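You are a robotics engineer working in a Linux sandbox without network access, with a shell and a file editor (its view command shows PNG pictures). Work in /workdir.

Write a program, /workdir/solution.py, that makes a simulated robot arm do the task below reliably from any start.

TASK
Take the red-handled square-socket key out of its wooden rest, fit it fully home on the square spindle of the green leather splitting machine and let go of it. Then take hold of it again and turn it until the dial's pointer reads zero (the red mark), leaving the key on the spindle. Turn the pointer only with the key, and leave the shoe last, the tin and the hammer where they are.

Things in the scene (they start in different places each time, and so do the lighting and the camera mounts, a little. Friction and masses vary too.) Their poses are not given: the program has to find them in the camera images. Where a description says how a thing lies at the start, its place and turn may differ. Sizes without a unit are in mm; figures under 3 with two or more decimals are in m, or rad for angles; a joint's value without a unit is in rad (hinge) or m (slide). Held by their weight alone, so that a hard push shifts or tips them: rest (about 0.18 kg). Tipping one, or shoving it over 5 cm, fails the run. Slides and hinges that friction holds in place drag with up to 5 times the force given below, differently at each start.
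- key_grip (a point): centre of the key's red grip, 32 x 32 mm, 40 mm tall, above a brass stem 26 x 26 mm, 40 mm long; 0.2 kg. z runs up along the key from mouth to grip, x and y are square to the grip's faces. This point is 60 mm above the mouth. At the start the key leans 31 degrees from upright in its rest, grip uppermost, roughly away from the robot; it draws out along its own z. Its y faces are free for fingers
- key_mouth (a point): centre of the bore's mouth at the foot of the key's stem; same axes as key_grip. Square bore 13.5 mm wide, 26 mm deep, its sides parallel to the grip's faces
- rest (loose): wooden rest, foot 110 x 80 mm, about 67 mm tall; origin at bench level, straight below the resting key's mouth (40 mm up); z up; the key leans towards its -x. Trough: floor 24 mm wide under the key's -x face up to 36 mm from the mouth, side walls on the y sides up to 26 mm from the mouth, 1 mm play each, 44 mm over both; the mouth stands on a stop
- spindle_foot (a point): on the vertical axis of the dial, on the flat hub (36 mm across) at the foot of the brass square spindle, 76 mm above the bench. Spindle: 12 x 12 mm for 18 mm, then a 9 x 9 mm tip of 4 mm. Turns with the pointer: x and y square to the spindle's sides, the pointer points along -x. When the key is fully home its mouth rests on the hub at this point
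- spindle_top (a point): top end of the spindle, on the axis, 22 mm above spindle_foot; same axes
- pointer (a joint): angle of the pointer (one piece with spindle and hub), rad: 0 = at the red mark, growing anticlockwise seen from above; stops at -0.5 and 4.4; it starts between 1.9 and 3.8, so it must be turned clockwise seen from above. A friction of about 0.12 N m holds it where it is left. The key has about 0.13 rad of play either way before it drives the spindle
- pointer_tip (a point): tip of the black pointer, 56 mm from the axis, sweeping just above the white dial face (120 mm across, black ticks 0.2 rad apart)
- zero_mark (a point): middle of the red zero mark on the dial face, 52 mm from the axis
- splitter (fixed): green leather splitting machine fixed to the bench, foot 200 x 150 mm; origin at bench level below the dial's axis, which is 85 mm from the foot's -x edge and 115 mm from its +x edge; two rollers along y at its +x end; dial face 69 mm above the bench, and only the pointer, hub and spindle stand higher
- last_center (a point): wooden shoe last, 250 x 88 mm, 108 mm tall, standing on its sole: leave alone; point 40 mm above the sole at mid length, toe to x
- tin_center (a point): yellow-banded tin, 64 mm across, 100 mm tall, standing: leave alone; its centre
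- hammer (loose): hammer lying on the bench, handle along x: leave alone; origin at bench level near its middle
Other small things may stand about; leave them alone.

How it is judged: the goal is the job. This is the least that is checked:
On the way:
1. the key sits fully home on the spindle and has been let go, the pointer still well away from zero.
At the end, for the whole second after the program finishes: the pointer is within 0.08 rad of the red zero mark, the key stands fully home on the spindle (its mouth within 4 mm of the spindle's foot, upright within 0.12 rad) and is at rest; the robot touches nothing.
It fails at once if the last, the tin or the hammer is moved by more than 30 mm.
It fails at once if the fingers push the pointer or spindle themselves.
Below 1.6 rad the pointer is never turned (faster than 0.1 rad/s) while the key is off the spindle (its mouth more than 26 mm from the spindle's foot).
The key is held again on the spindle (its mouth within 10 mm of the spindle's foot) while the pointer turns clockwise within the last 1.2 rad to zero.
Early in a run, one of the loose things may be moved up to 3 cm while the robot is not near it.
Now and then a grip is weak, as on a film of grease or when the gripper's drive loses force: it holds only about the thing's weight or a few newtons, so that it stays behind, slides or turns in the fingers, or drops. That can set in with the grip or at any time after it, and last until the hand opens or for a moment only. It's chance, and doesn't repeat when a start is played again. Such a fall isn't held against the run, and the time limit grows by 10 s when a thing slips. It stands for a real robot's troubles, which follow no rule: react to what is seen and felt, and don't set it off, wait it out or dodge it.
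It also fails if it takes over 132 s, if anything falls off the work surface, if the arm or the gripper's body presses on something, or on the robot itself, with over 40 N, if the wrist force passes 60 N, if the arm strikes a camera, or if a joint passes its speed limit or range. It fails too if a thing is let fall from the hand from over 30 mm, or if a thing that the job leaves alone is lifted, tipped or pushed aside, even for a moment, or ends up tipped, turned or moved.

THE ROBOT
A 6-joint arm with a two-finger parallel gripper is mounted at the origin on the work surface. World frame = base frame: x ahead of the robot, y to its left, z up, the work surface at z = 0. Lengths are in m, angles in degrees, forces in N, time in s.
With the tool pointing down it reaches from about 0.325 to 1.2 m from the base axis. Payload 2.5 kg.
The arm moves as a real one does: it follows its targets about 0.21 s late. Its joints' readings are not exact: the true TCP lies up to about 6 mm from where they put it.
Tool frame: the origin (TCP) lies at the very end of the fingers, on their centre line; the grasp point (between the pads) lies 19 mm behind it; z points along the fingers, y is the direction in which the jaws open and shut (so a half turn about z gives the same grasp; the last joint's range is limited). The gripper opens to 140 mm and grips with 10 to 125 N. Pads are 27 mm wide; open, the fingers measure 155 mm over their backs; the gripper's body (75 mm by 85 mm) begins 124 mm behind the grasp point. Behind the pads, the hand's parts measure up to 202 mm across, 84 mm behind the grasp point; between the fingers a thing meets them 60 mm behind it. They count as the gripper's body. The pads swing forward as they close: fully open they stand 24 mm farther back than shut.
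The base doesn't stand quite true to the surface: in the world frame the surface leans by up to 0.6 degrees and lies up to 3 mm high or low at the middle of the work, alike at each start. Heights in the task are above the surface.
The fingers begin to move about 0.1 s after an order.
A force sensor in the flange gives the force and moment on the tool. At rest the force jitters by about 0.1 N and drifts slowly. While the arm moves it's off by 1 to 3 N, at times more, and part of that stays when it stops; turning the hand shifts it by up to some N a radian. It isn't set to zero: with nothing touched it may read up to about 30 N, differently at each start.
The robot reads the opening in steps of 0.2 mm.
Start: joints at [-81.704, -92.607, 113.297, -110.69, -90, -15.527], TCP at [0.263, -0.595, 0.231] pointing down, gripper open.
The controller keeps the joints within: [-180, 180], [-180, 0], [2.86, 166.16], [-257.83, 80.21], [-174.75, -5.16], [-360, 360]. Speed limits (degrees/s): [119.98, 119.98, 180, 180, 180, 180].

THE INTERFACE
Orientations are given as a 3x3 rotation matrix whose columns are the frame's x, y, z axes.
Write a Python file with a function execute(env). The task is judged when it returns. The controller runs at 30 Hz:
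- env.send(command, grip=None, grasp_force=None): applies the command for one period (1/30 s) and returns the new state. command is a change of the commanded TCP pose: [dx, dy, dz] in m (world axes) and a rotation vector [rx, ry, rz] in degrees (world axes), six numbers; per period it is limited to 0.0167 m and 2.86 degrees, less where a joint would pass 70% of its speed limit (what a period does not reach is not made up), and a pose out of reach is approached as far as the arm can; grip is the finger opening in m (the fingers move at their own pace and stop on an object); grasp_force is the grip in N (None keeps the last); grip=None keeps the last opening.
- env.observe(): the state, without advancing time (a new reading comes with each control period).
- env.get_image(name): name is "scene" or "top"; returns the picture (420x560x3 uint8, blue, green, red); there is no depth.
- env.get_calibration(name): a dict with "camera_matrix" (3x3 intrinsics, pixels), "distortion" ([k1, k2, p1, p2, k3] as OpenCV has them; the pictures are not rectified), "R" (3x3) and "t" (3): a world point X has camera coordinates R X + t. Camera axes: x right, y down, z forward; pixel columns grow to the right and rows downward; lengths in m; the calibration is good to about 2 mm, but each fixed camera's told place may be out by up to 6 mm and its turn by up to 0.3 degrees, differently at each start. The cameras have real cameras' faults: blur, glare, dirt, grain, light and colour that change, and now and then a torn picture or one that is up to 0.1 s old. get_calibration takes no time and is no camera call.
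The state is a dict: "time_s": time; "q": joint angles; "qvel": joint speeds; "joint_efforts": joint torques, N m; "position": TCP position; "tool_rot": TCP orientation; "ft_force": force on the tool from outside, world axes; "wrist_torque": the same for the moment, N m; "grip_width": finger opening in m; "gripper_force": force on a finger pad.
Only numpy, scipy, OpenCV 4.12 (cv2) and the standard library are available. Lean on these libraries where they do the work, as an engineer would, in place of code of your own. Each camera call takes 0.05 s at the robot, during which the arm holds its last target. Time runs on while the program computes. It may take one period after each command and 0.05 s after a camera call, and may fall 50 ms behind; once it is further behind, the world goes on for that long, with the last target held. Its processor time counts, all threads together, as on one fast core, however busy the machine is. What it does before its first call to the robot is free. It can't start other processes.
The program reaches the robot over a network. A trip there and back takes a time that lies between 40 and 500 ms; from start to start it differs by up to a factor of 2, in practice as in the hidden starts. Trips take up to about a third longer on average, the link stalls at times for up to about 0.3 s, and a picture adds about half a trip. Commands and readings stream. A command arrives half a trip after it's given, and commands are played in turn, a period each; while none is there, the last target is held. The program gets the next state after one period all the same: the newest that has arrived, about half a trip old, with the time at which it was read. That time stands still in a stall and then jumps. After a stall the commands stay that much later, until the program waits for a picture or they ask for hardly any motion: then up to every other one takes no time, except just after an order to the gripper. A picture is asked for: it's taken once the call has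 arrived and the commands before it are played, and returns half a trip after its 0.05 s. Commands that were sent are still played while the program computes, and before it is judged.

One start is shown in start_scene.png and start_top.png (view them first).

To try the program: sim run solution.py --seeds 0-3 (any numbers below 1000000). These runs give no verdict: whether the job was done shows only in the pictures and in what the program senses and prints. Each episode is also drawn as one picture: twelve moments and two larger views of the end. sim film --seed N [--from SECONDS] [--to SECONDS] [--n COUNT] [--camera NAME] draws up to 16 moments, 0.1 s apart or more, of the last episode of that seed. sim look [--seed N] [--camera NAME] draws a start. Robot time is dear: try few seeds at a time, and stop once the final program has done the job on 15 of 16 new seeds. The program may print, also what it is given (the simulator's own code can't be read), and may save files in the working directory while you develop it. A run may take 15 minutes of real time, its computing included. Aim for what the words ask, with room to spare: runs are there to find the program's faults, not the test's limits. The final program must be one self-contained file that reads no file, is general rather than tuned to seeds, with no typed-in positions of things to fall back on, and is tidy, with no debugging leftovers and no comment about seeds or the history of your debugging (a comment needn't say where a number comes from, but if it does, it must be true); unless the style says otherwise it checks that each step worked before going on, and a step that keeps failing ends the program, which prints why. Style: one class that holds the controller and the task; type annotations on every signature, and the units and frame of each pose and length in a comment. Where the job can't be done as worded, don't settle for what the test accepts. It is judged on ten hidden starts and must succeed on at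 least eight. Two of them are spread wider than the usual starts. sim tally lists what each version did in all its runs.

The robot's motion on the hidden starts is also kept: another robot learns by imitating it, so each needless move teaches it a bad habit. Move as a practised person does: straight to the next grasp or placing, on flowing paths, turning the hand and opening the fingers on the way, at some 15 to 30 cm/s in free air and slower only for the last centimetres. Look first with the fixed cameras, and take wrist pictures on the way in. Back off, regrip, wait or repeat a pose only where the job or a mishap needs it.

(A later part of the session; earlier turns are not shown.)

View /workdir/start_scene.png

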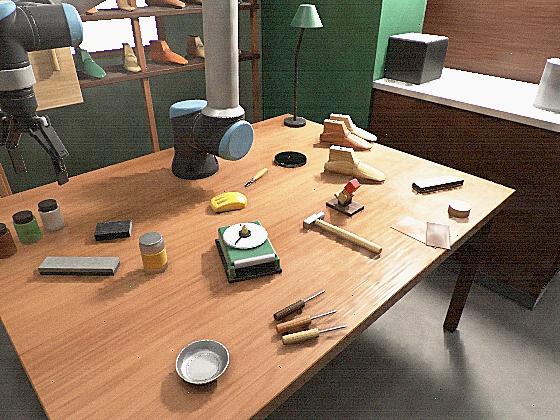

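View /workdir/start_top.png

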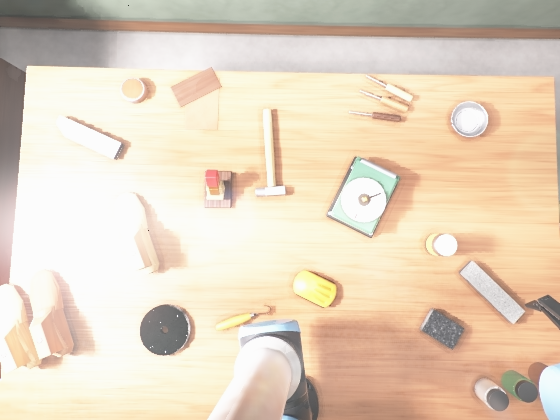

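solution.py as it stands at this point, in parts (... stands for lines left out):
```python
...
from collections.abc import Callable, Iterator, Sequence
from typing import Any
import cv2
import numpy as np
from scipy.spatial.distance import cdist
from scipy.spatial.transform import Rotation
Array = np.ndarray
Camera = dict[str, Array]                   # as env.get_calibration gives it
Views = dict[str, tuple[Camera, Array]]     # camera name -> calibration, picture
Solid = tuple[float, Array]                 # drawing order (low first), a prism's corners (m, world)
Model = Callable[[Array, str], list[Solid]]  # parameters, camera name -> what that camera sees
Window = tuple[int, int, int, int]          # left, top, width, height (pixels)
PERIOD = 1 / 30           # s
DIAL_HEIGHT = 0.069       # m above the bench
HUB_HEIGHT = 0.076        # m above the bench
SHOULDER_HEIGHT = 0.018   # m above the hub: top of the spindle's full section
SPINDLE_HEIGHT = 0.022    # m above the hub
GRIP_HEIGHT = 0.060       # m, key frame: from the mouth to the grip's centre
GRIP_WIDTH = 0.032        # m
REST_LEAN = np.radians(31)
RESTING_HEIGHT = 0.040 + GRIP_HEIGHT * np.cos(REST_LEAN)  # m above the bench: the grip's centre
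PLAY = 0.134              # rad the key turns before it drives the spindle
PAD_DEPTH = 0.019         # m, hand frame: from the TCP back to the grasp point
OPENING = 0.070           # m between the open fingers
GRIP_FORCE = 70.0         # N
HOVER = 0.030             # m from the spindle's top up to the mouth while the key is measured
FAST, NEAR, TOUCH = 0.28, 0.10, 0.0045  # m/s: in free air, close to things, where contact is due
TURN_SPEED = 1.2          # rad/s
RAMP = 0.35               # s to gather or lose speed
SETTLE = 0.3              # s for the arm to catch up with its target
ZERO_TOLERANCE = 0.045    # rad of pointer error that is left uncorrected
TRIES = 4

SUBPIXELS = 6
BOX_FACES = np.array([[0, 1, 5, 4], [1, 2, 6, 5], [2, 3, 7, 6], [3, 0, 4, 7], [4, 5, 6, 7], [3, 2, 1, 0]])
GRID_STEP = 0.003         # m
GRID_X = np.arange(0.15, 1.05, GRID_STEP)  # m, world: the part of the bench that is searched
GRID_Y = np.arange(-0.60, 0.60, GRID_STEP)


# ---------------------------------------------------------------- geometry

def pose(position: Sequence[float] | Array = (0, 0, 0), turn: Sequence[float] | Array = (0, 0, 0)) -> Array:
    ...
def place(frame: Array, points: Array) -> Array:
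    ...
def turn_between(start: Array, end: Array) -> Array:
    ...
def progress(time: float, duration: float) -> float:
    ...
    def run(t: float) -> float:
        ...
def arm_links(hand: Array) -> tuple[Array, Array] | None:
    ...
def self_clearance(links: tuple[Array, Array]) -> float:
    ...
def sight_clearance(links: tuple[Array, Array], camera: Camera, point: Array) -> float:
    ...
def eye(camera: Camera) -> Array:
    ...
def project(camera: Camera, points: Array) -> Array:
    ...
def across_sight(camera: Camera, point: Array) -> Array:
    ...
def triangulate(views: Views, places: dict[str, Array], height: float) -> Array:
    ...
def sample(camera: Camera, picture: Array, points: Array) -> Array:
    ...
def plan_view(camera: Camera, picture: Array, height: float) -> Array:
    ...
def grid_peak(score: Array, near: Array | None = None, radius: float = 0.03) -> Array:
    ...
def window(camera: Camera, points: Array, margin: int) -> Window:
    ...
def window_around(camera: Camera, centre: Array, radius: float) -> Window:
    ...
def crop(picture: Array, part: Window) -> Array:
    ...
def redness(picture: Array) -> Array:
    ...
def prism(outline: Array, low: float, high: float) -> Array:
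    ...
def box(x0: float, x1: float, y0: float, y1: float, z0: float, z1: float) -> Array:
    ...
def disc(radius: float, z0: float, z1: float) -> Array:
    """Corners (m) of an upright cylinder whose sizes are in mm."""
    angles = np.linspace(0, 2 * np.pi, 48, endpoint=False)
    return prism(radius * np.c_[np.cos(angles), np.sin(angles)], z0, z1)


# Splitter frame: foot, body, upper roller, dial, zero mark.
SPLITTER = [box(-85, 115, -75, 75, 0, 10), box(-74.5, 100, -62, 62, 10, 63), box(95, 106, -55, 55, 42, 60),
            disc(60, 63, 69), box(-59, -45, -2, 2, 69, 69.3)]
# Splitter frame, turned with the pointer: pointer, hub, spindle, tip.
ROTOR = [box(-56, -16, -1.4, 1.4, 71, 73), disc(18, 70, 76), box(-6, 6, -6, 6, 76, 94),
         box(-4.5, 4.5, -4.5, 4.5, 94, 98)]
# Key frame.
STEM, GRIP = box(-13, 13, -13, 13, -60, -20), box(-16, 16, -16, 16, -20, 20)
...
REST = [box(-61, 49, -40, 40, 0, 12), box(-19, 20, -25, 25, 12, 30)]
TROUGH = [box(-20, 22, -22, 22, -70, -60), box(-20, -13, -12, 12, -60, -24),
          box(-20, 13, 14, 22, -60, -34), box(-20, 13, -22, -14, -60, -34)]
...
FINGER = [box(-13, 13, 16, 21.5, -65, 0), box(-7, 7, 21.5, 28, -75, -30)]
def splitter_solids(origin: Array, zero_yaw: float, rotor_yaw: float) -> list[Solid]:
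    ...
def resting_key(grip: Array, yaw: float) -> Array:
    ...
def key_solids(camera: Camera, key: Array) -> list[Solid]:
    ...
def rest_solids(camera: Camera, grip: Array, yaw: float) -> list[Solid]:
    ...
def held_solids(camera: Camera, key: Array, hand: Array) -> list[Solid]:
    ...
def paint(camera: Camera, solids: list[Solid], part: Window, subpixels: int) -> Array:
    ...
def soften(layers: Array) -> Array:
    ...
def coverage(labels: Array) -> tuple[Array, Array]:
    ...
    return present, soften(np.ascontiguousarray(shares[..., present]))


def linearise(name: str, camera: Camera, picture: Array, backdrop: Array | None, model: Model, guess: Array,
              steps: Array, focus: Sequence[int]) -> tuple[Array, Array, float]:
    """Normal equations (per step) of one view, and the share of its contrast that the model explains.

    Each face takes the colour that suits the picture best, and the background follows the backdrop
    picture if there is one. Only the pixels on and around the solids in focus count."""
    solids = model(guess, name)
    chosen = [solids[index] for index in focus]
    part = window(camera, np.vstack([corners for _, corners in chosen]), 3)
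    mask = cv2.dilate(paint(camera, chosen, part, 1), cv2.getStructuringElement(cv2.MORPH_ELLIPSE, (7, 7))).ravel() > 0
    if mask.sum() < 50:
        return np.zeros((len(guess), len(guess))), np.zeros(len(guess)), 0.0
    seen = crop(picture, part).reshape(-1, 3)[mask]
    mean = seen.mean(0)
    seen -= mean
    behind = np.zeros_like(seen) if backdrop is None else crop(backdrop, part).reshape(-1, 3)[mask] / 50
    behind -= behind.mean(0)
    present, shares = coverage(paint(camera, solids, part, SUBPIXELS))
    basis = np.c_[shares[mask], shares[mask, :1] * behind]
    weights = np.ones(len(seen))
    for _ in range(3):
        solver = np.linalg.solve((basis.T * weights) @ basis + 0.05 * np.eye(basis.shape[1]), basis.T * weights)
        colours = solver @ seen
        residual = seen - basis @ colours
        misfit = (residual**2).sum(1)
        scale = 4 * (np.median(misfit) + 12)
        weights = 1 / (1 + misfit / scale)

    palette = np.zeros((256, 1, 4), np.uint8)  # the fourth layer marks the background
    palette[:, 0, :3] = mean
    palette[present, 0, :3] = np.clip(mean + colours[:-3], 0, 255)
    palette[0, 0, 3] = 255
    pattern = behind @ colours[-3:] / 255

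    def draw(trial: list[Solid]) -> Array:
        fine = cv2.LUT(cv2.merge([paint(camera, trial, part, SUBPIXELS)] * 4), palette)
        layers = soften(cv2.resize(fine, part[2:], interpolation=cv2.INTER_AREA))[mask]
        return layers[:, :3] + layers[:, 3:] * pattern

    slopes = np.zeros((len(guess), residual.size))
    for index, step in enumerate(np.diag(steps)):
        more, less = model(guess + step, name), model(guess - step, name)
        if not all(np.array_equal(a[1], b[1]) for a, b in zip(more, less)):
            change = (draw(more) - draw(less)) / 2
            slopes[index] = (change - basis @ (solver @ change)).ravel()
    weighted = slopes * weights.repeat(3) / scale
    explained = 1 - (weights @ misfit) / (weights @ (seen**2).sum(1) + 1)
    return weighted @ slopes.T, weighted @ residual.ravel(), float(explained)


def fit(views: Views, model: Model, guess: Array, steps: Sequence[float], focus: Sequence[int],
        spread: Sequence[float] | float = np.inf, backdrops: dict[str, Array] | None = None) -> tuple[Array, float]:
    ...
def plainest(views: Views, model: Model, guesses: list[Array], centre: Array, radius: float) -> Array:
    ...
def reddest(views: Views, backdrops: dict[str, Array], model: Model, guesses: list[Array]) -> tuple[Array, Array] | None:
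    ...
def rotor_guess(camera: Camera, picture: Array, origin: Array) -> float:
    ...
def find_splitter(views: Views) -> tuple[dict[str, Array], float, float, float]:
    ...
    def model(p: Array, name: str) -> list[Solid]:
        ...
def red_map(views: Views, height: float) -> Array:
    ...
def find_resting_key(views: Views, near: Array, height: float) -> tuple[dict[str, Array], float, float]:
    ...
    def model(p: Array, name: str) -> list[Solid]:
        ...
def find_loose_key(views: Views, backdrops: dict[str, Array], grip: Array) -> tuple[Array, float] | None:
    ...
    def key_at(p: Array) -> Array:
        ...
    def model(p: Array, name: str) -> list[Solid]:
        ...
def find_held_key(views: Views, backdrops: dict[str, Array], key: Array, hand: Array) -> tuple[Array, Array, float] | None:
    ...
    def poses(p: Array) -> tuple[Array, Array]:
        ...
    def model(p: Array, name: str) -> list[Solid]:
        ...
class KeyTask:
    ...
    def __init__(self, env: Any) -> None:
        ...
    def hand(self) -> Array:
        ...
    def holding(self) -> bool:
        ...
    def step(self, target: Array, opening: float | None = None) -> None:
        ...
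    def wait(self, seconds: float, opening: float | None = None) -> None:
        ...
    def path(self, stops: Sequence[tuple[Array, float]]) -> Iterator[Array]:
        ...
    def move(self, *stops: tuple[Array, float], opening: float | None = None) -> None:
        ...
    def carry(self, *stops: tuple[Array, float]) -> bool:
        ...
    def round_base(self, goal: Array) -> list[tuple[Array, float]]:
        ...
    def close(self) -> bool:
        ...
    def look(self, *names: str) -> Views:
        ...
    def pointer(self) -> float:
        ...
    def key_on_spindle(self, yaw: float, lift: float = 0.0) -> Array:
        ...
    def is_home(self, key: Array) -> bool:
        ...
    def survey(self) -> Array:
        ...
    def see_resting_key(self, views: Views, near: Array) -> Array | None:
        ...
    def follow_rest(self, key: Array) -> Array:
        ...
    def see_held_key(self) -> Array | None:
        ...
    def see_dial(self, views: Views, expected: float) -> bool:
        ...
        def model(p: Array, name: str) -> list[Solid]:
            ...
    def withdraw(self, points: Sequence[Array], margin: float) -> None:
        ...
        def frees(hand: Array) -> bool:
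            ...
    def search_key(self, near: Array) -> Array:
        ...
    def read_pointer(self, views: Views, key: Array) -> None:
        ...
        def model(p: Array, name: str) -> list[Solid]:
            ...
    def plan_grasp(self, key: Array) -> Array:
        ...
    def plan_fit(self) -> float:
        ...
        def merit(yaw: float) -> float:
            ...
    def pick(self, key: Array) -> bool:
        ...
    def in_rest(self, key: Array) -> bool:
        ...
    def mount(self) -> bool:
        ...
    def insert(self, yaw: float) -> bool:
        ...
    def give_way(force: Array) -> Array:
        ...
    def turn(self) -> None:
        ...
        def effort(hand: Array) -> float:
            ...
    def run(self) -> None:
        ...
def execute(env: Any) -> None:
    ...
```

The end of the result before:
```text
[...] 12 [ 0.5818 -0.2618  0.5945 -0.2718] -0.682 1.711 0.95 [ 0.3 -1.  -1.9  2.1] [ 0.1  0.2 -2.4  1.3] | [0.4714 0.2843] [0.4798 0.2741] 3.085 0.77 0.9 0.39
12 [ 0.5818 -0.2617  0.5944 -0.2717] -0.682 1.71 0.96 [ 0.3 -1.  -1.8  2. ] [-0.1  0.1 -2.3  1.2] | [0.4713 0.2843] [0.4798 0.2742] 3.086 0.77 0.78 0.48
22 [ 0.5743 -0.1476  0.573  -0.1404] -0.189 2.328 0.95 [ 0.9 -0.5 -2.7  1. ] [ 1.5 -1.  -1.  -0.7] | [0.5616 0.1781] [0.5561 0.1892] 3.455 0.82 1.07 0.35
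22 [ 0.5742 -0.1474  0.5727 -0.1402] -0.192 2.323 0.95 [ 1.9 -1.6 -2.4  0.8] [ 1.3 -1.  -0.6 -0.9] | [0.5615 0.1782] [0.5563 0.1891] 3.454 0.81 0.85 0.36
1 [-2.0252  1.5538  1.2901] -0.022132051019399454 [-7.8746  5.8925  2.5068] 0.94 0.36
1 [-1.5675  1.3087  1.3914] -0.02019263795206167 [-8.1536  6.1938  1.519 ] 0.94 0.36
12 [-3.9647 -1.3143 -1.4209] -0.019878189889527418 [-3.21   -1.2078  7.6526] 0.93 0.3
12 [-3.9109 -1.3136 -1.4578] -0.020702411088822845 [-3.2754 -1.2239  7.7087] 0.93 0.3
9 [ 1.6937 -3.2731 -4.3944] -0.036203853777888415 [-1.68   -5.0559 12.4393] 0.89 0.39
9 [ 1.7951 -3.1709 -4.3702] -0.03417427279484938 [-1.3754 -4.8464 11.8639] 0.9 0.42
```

```bash
cd /workdir; cat > t5.py <<'E'
from solution import *
import pickle
o=[]
for s in (1,3,8,12,11):
  D=pickle.load(open(f'data/p{s}.pkl','rb'));V={n:(D['cal'][n],np.mean(D['im'][n],0).astype('uint8')) for n in('top','scene')}
  pl,y,r,q=find_splitter(V);row=[]
  for n,(c,im) in V.items():
    u,v=np.rint(project(c,np.append(pl[n],.069))).astype(int);h=26 if n=='top' else 18
    z=cv2.resize(im[v-h:v+h,u-26:u+26],None,fx=7,fy=7,interpolation=cv2.INTER_NEAREST)
    row.append(z)
  o.append(np.vstack(row))
cv2.imwrite('z.png',np.hstack(o))
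E
python3 t5.py; python3 -c "
import cv2
a=cv2.imread('/workdir/pics/film_9_1.png');b=cv2.imread('/workdir/pics/film_10_12.png')
import numpy as np
cv2.imwrite('/workdir/z2.png',np.hstack([cv2.resize(x,None,fx=7,fy=7,interpolation=cv2.INTER_CUBIC) for x in(a[850:950,825:925],b[870:970,785:885])]))"
```

View /workdir/z.png

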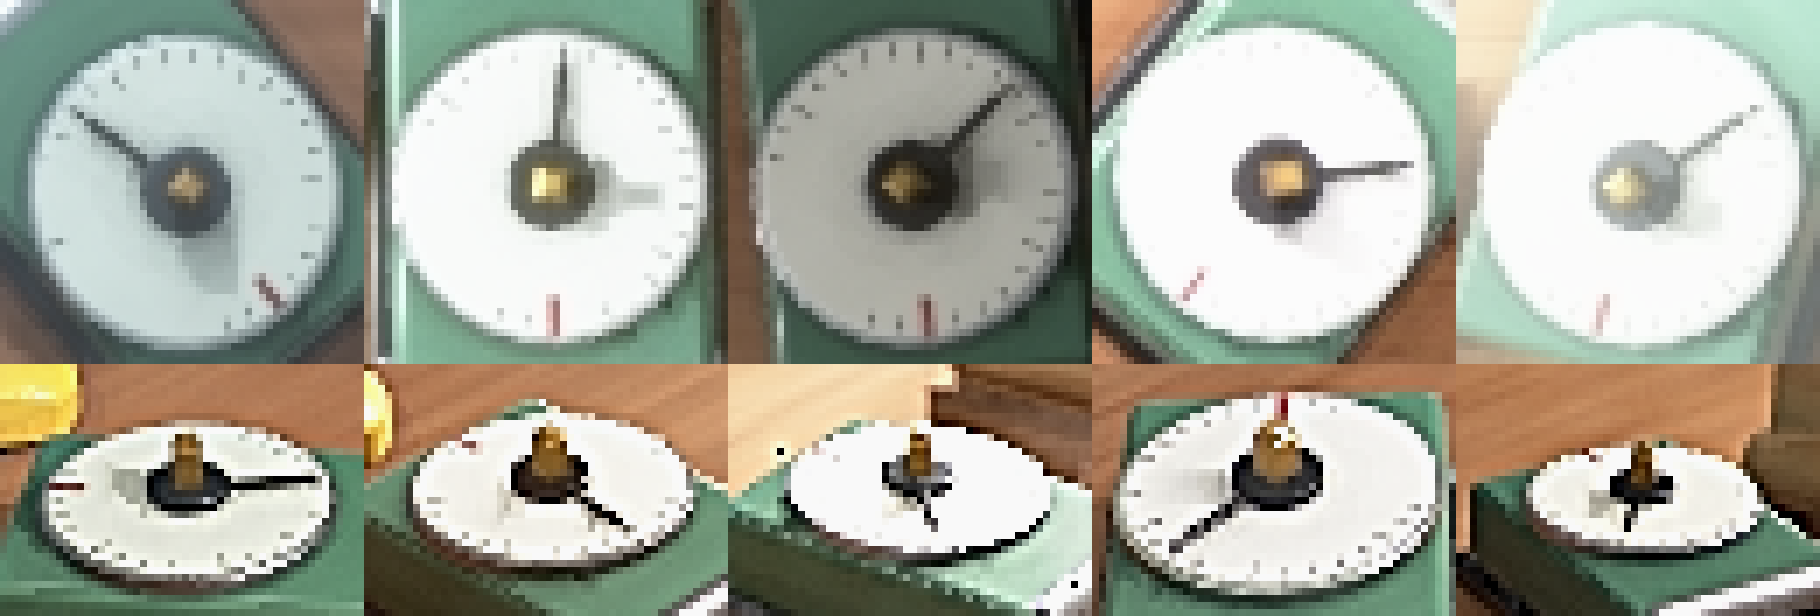

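```bash
cd /workdir; python3 - <<'E'
s=open('solution.py').read()
s=s.replace("""    weights = np.ones(len(seen))
    for _ in range(3):
        solver = np.linalg.solve((basis.T * weights) @ basis + 0.05 * np.eye(basis.shape[1]), basis.T * weights)
""","""    owner = np.r_[(present + 5) // 6, -1, -2, -3]
    kin = owner[:, None] == owner
    restraint = TIE * (np.eye(len(owner)) - kin / kin.sum(1)) + 0.05 * np.eye(len(owner))
    weights = np.ones(len(seen))
    for _ in range(3):
        solver = np.linalg.solve((basis.T * weights) @ basis + restraint, basis.T * weights)
""")
s=s.replace("SUBPIXELS = 6\n","SUBPIXELS = 6\nTIE = 3.0\n")
s=s.replace("disc(60, 63, 69)","disc(60, 69, 69)")
s=s.replace("Each face takes the colour that suits the picture best, and","Each face takes the colour that suits the picture best (a sliver about that of its solid), and")
open('solution.py','w').write(s)
E
cat > t6.py <<'E'
import solution as S
from solution import *
import pickle,sys
np.set_printoptions(suppress=True,linewidth=200,precision=1,floatmode='fixed',sign=' ')
S.TIE=float(sys.argv[1])
pre=lambda n,im:cv2.GaussianBlur(im,(0,0),.6) if n=='scene' else im
A=[]
for s in (0,1,3,8,9,11,12,22):
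  D=pickle.load(open(f'data/p{s}.pkl','rb'))
  for i in (0,):
    V={n:(D['cal'][n],pre(n,D['im'][n][i])) for n in('top','scene')}
    pl,y,r,q=find_splitter(V)
    m=lambda p,name:splitter_solids(np.append(p[:2] if name == "top" else p[2:4], 0), y,r)
    def m2(p,name):
        a=m(p,name);return a+[]if 0 else a[:2]+[(0,disc(60.5,63,68)+np.append(p[:2] if name == "top" else p[2:4], 0))]+a[3:]
    g=np.r_[pl['top'],pl['scene']]
    d=[(fit(V,mm,g,[.001]*4,f)[0]-g)*1000 for mm,f in((m,[3,8]),(m2,[3,8]),(m,[6,8]))];A.append(d)
    print('%2d'%s,g*1000,round(y,3),round(r,3),round(q,2),*d)
A=np.array(A);print(A.mean(0),A.std(0),'dial-hub',(A[:,0]-A[:,2]).std(0),(A[:,1]-A[:,2]).std(0))
E
for t in 1 5 30; do OMP_NUM_THREADS=1 python3 t6.py $t > o$t.txt & done; wait; cat o1.txt o5.txt o30.txt
```

```text
 0 [ 452.4  207.5  431.8  222.5] -0.319 1.629 0.93 [ 0.1 -0.8 -2.8  2.2] [-0.5  3.2  1.3 -1.9] [-0.1 -1.2 -4.4  3.5]
 1 [ 538.9 -109.7  544.3 -122.1] 0.665 4.069 0.95 [-1.4 -1.5  0.9 -0.7] [-0.4 -1.0  0.3  0.1] [-2.3 -2.1 -0.0 -0.6]
 3 [535.5 -81.6 538.4 -80.4] 0.053 3.05 0.95 [ 1.4 -0.5 -0.8  0.4] [ 1.1  0.9 -0.7  0.4] [ 1.4 -0.9 -1.5 -0.3]
 8 [ 571.3  171.6  584.7  163.5] 0.14 2.408 0.94 [ 0.6 -0.5 -4.4  4.4] [ 0.3  0.5  2.3 -3.7] [ 0.9 -0.8 -3.2  1.8]
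 9 [541.5 -63.7 527.3 -60.1] 0.149 3.647 0.88 [ 1.1  0.5  0.4  0.3] [ 0.9 -0.1 -0.2  1.1] [ 0.9  0.3 -0.2  0.2]
11 [ 391.1  267.2  387.4  267.6] -0.272 2.134 0.86 [-0.3 -0.9  1.1 -0.6] [-1.2  1.7 -1.1  2.3] [-0.7 -1.4 -0.8  0.2]
12 [ 581.4 -261.4  593.7 -271.3] -0.683 1.706 0.95 [ 0.8 -1.0 -0.4  0.6] [ 1.0 -1.4 -1.4  1.9] [ 0.7 -0.8 -1.8  0.8]
22 [ 574.5 -147.5  572.3 -140.1] -0.19 2.325 0.94 [ 0.7 -0.5  0.1 -1.0] [-0.0 -0.3 -3.0  1.5] [ 1.5 -1.2 -0.2 -1.5]
[[ 0.4 -0.6 -0.7  0.7]
 [ 0.1  0.4 -0.3  0.2]
 [ 0.3 -1.0 -1.5  0.5]] [[ 0.8  0.5  1.8  1.7]
 [ 0.8  1.4  1.5  1.9]
 [ 1.2  0.6  1.5  1.4]] dial-hub [ 0.5  0.3  0.9  1.1] [ 0.9  1.6  2.7  3.0]
 0 [ 452.4  207.3  431.5  223.1] -0.316 1.631 0.93 [ 0.0 -1.0 -2.7  1.4] [-0.5  3.3  1.7 -2.8] [-0.1 -1.1 -3.9  2.4]
 1 [ 539.1 -109.5  544.2 -122.2] 0.666 4.072 0.94 [-1.5 -1.7  1.1 -0.6] [-0.6 -1.2  0.6  0.0] [-2.5 -2.3  0.1 -0.5]
 3 [535.5 -81.5 537.6 -80.1] 0.051 3.047 0.95 [ 1.4 -0.5 -0.0  0.2] [ 1.0  1.0  0.8 -0.2] [ 1.4 -1.0 -0.9 -0.5]
 8 [ 571.5  171.3  583.9  164.1] 0.139 2.413 0.93 [ 0.4 -0.2 -3.2  3.2] [ 0.2  0.6  2.9 -4.3] [ 0.7 -0.7 -1.4  0.2]
 9 [541.6 -63.7 527.3 -60.1] 0.149 3.651 0.88 [ 0.9  0.4  0.4  0.4] [ 1.1  0.1  0.1  0.7] [ 0.8  0.4 -0.2  0.2]
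11 [ 391.3  267.1  387.2  267.6] -0.269 2.133 0.85 [-0.6 -1.2  1.2 -0.5] [-1.4  1.6 -1.0  2.2] [-0.8 -1.2 -0.5 -0.1]
12 [ 581.6 -261.4  593.6 -271.2] -0.679 1.7 0.94 [ 0.8 -0.8 -0.2  0.6] [ 1.0 -1.4 -1.1  1.8] [ 0.5 -0.9 -1.6  0.7]
22 [ 574.6 -147.6  572.4 -140.0] -0.19 2.325 0.94 [ 0.5 -0.4  2.1 -3.5] [-0.1 -0.2 -3.1  1.6] [ 1.4 -1.1  4.9 -6.4]
[[ 0.2 -0.7 -0.2  0.1]
 [ 0.1  0.5  0.1 -0.1]
 [ 0.2 -1.0 -0.4 -0.5]] [[ 0.9  0.6  1.7  1.8]
 [ 0.9  1.4  1.7  2.1]
 [ 1.2  0.7  2.3  2.4]] dial-hub [ 0.5  0.3  1.5  1.4] [ 0.9  1.5  3.8  3.8]
 0 [ 452.3  206.7  429.0  224.8] -0.32 1.64 0.91 [-0.1 -0.5 -0.2 -0.5] [-0.4  4.1 -3.3  6.2] [-0.0 -0.5 -1.3  0.7]
 1 [ 539.2 -109.5  544.3 -122.4] 0.666 4.074 0.94 [-1.6 -1.7  1.0 -0.4] [-0.7 -1.2  0.6  0.1] [-2.6 -2.3  0.1 -0.4]
 3 [535.6 -81.5 537.0 -80.0] 0.05 3.048 0.95 [ 1.2 -0.5  0.6 -0.0] [ 0.9  1.1  1.4 -0.5] [ 1.3 -1.0 -0.4 -0.5]
 8 [ 571.6  170.9  581.9  165.2] 0.137 2.417 0.91 [ 0.3  0.2  0.3  0.2] [ 0.1  1.1 -3.9  5.1] [ 0.6 -0.4  1.3 -1.7]
 9 [541.8 -63.6 527.6 -60.1] 0.151 3.656 0.88 [ 0.7  0.3  0.2  0.3] [ 1.1  0.0  0.0  0.6] [ 0.7  0.3 -0.5  0.2]
11 [ 391.6  266.8  387.2  267.9] -0.267 2.132 0.83 [-0.9 -1.0  1.2 -0.8] [-1.6  1.9 -0.1  0.9] [-1.2 -1.0 -0.4 -0.3]
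12 [ 581.9 -261.3  593.3 -270.9] -0.678 1.702 0.93 [ 0.3 -1.0  0.1  0.2] [ 0.5 -1.5 -0.8  1.3] [ 0.1 -1.0 -1.3  0.3]
22 [ 574.7 -147.7  572.3 -140.0] -0.19 2.323 0.93 [ 0.5 -0.2  3.3 -4.6] [-0.2 -0.2 -2.9  1.6] [ 1.3 -1.0  5.1 -6.5]
[[ 0.0 -0.6  0.8 -0.7]
 [-0.0  0.7 -1.1  1.9]
 [ 0.0 -0.9  0.3 -1.0]] [[ 0.8  0.6  1.0  1.5]
 [ 0.8  1.7  1.8  2.2]
 [ 1.3  0.7  2.0  2.2]] dial-hub [ 0.5  0.3  1.1  1.0] [ 0.9  1.6  3.2  3.1]
```

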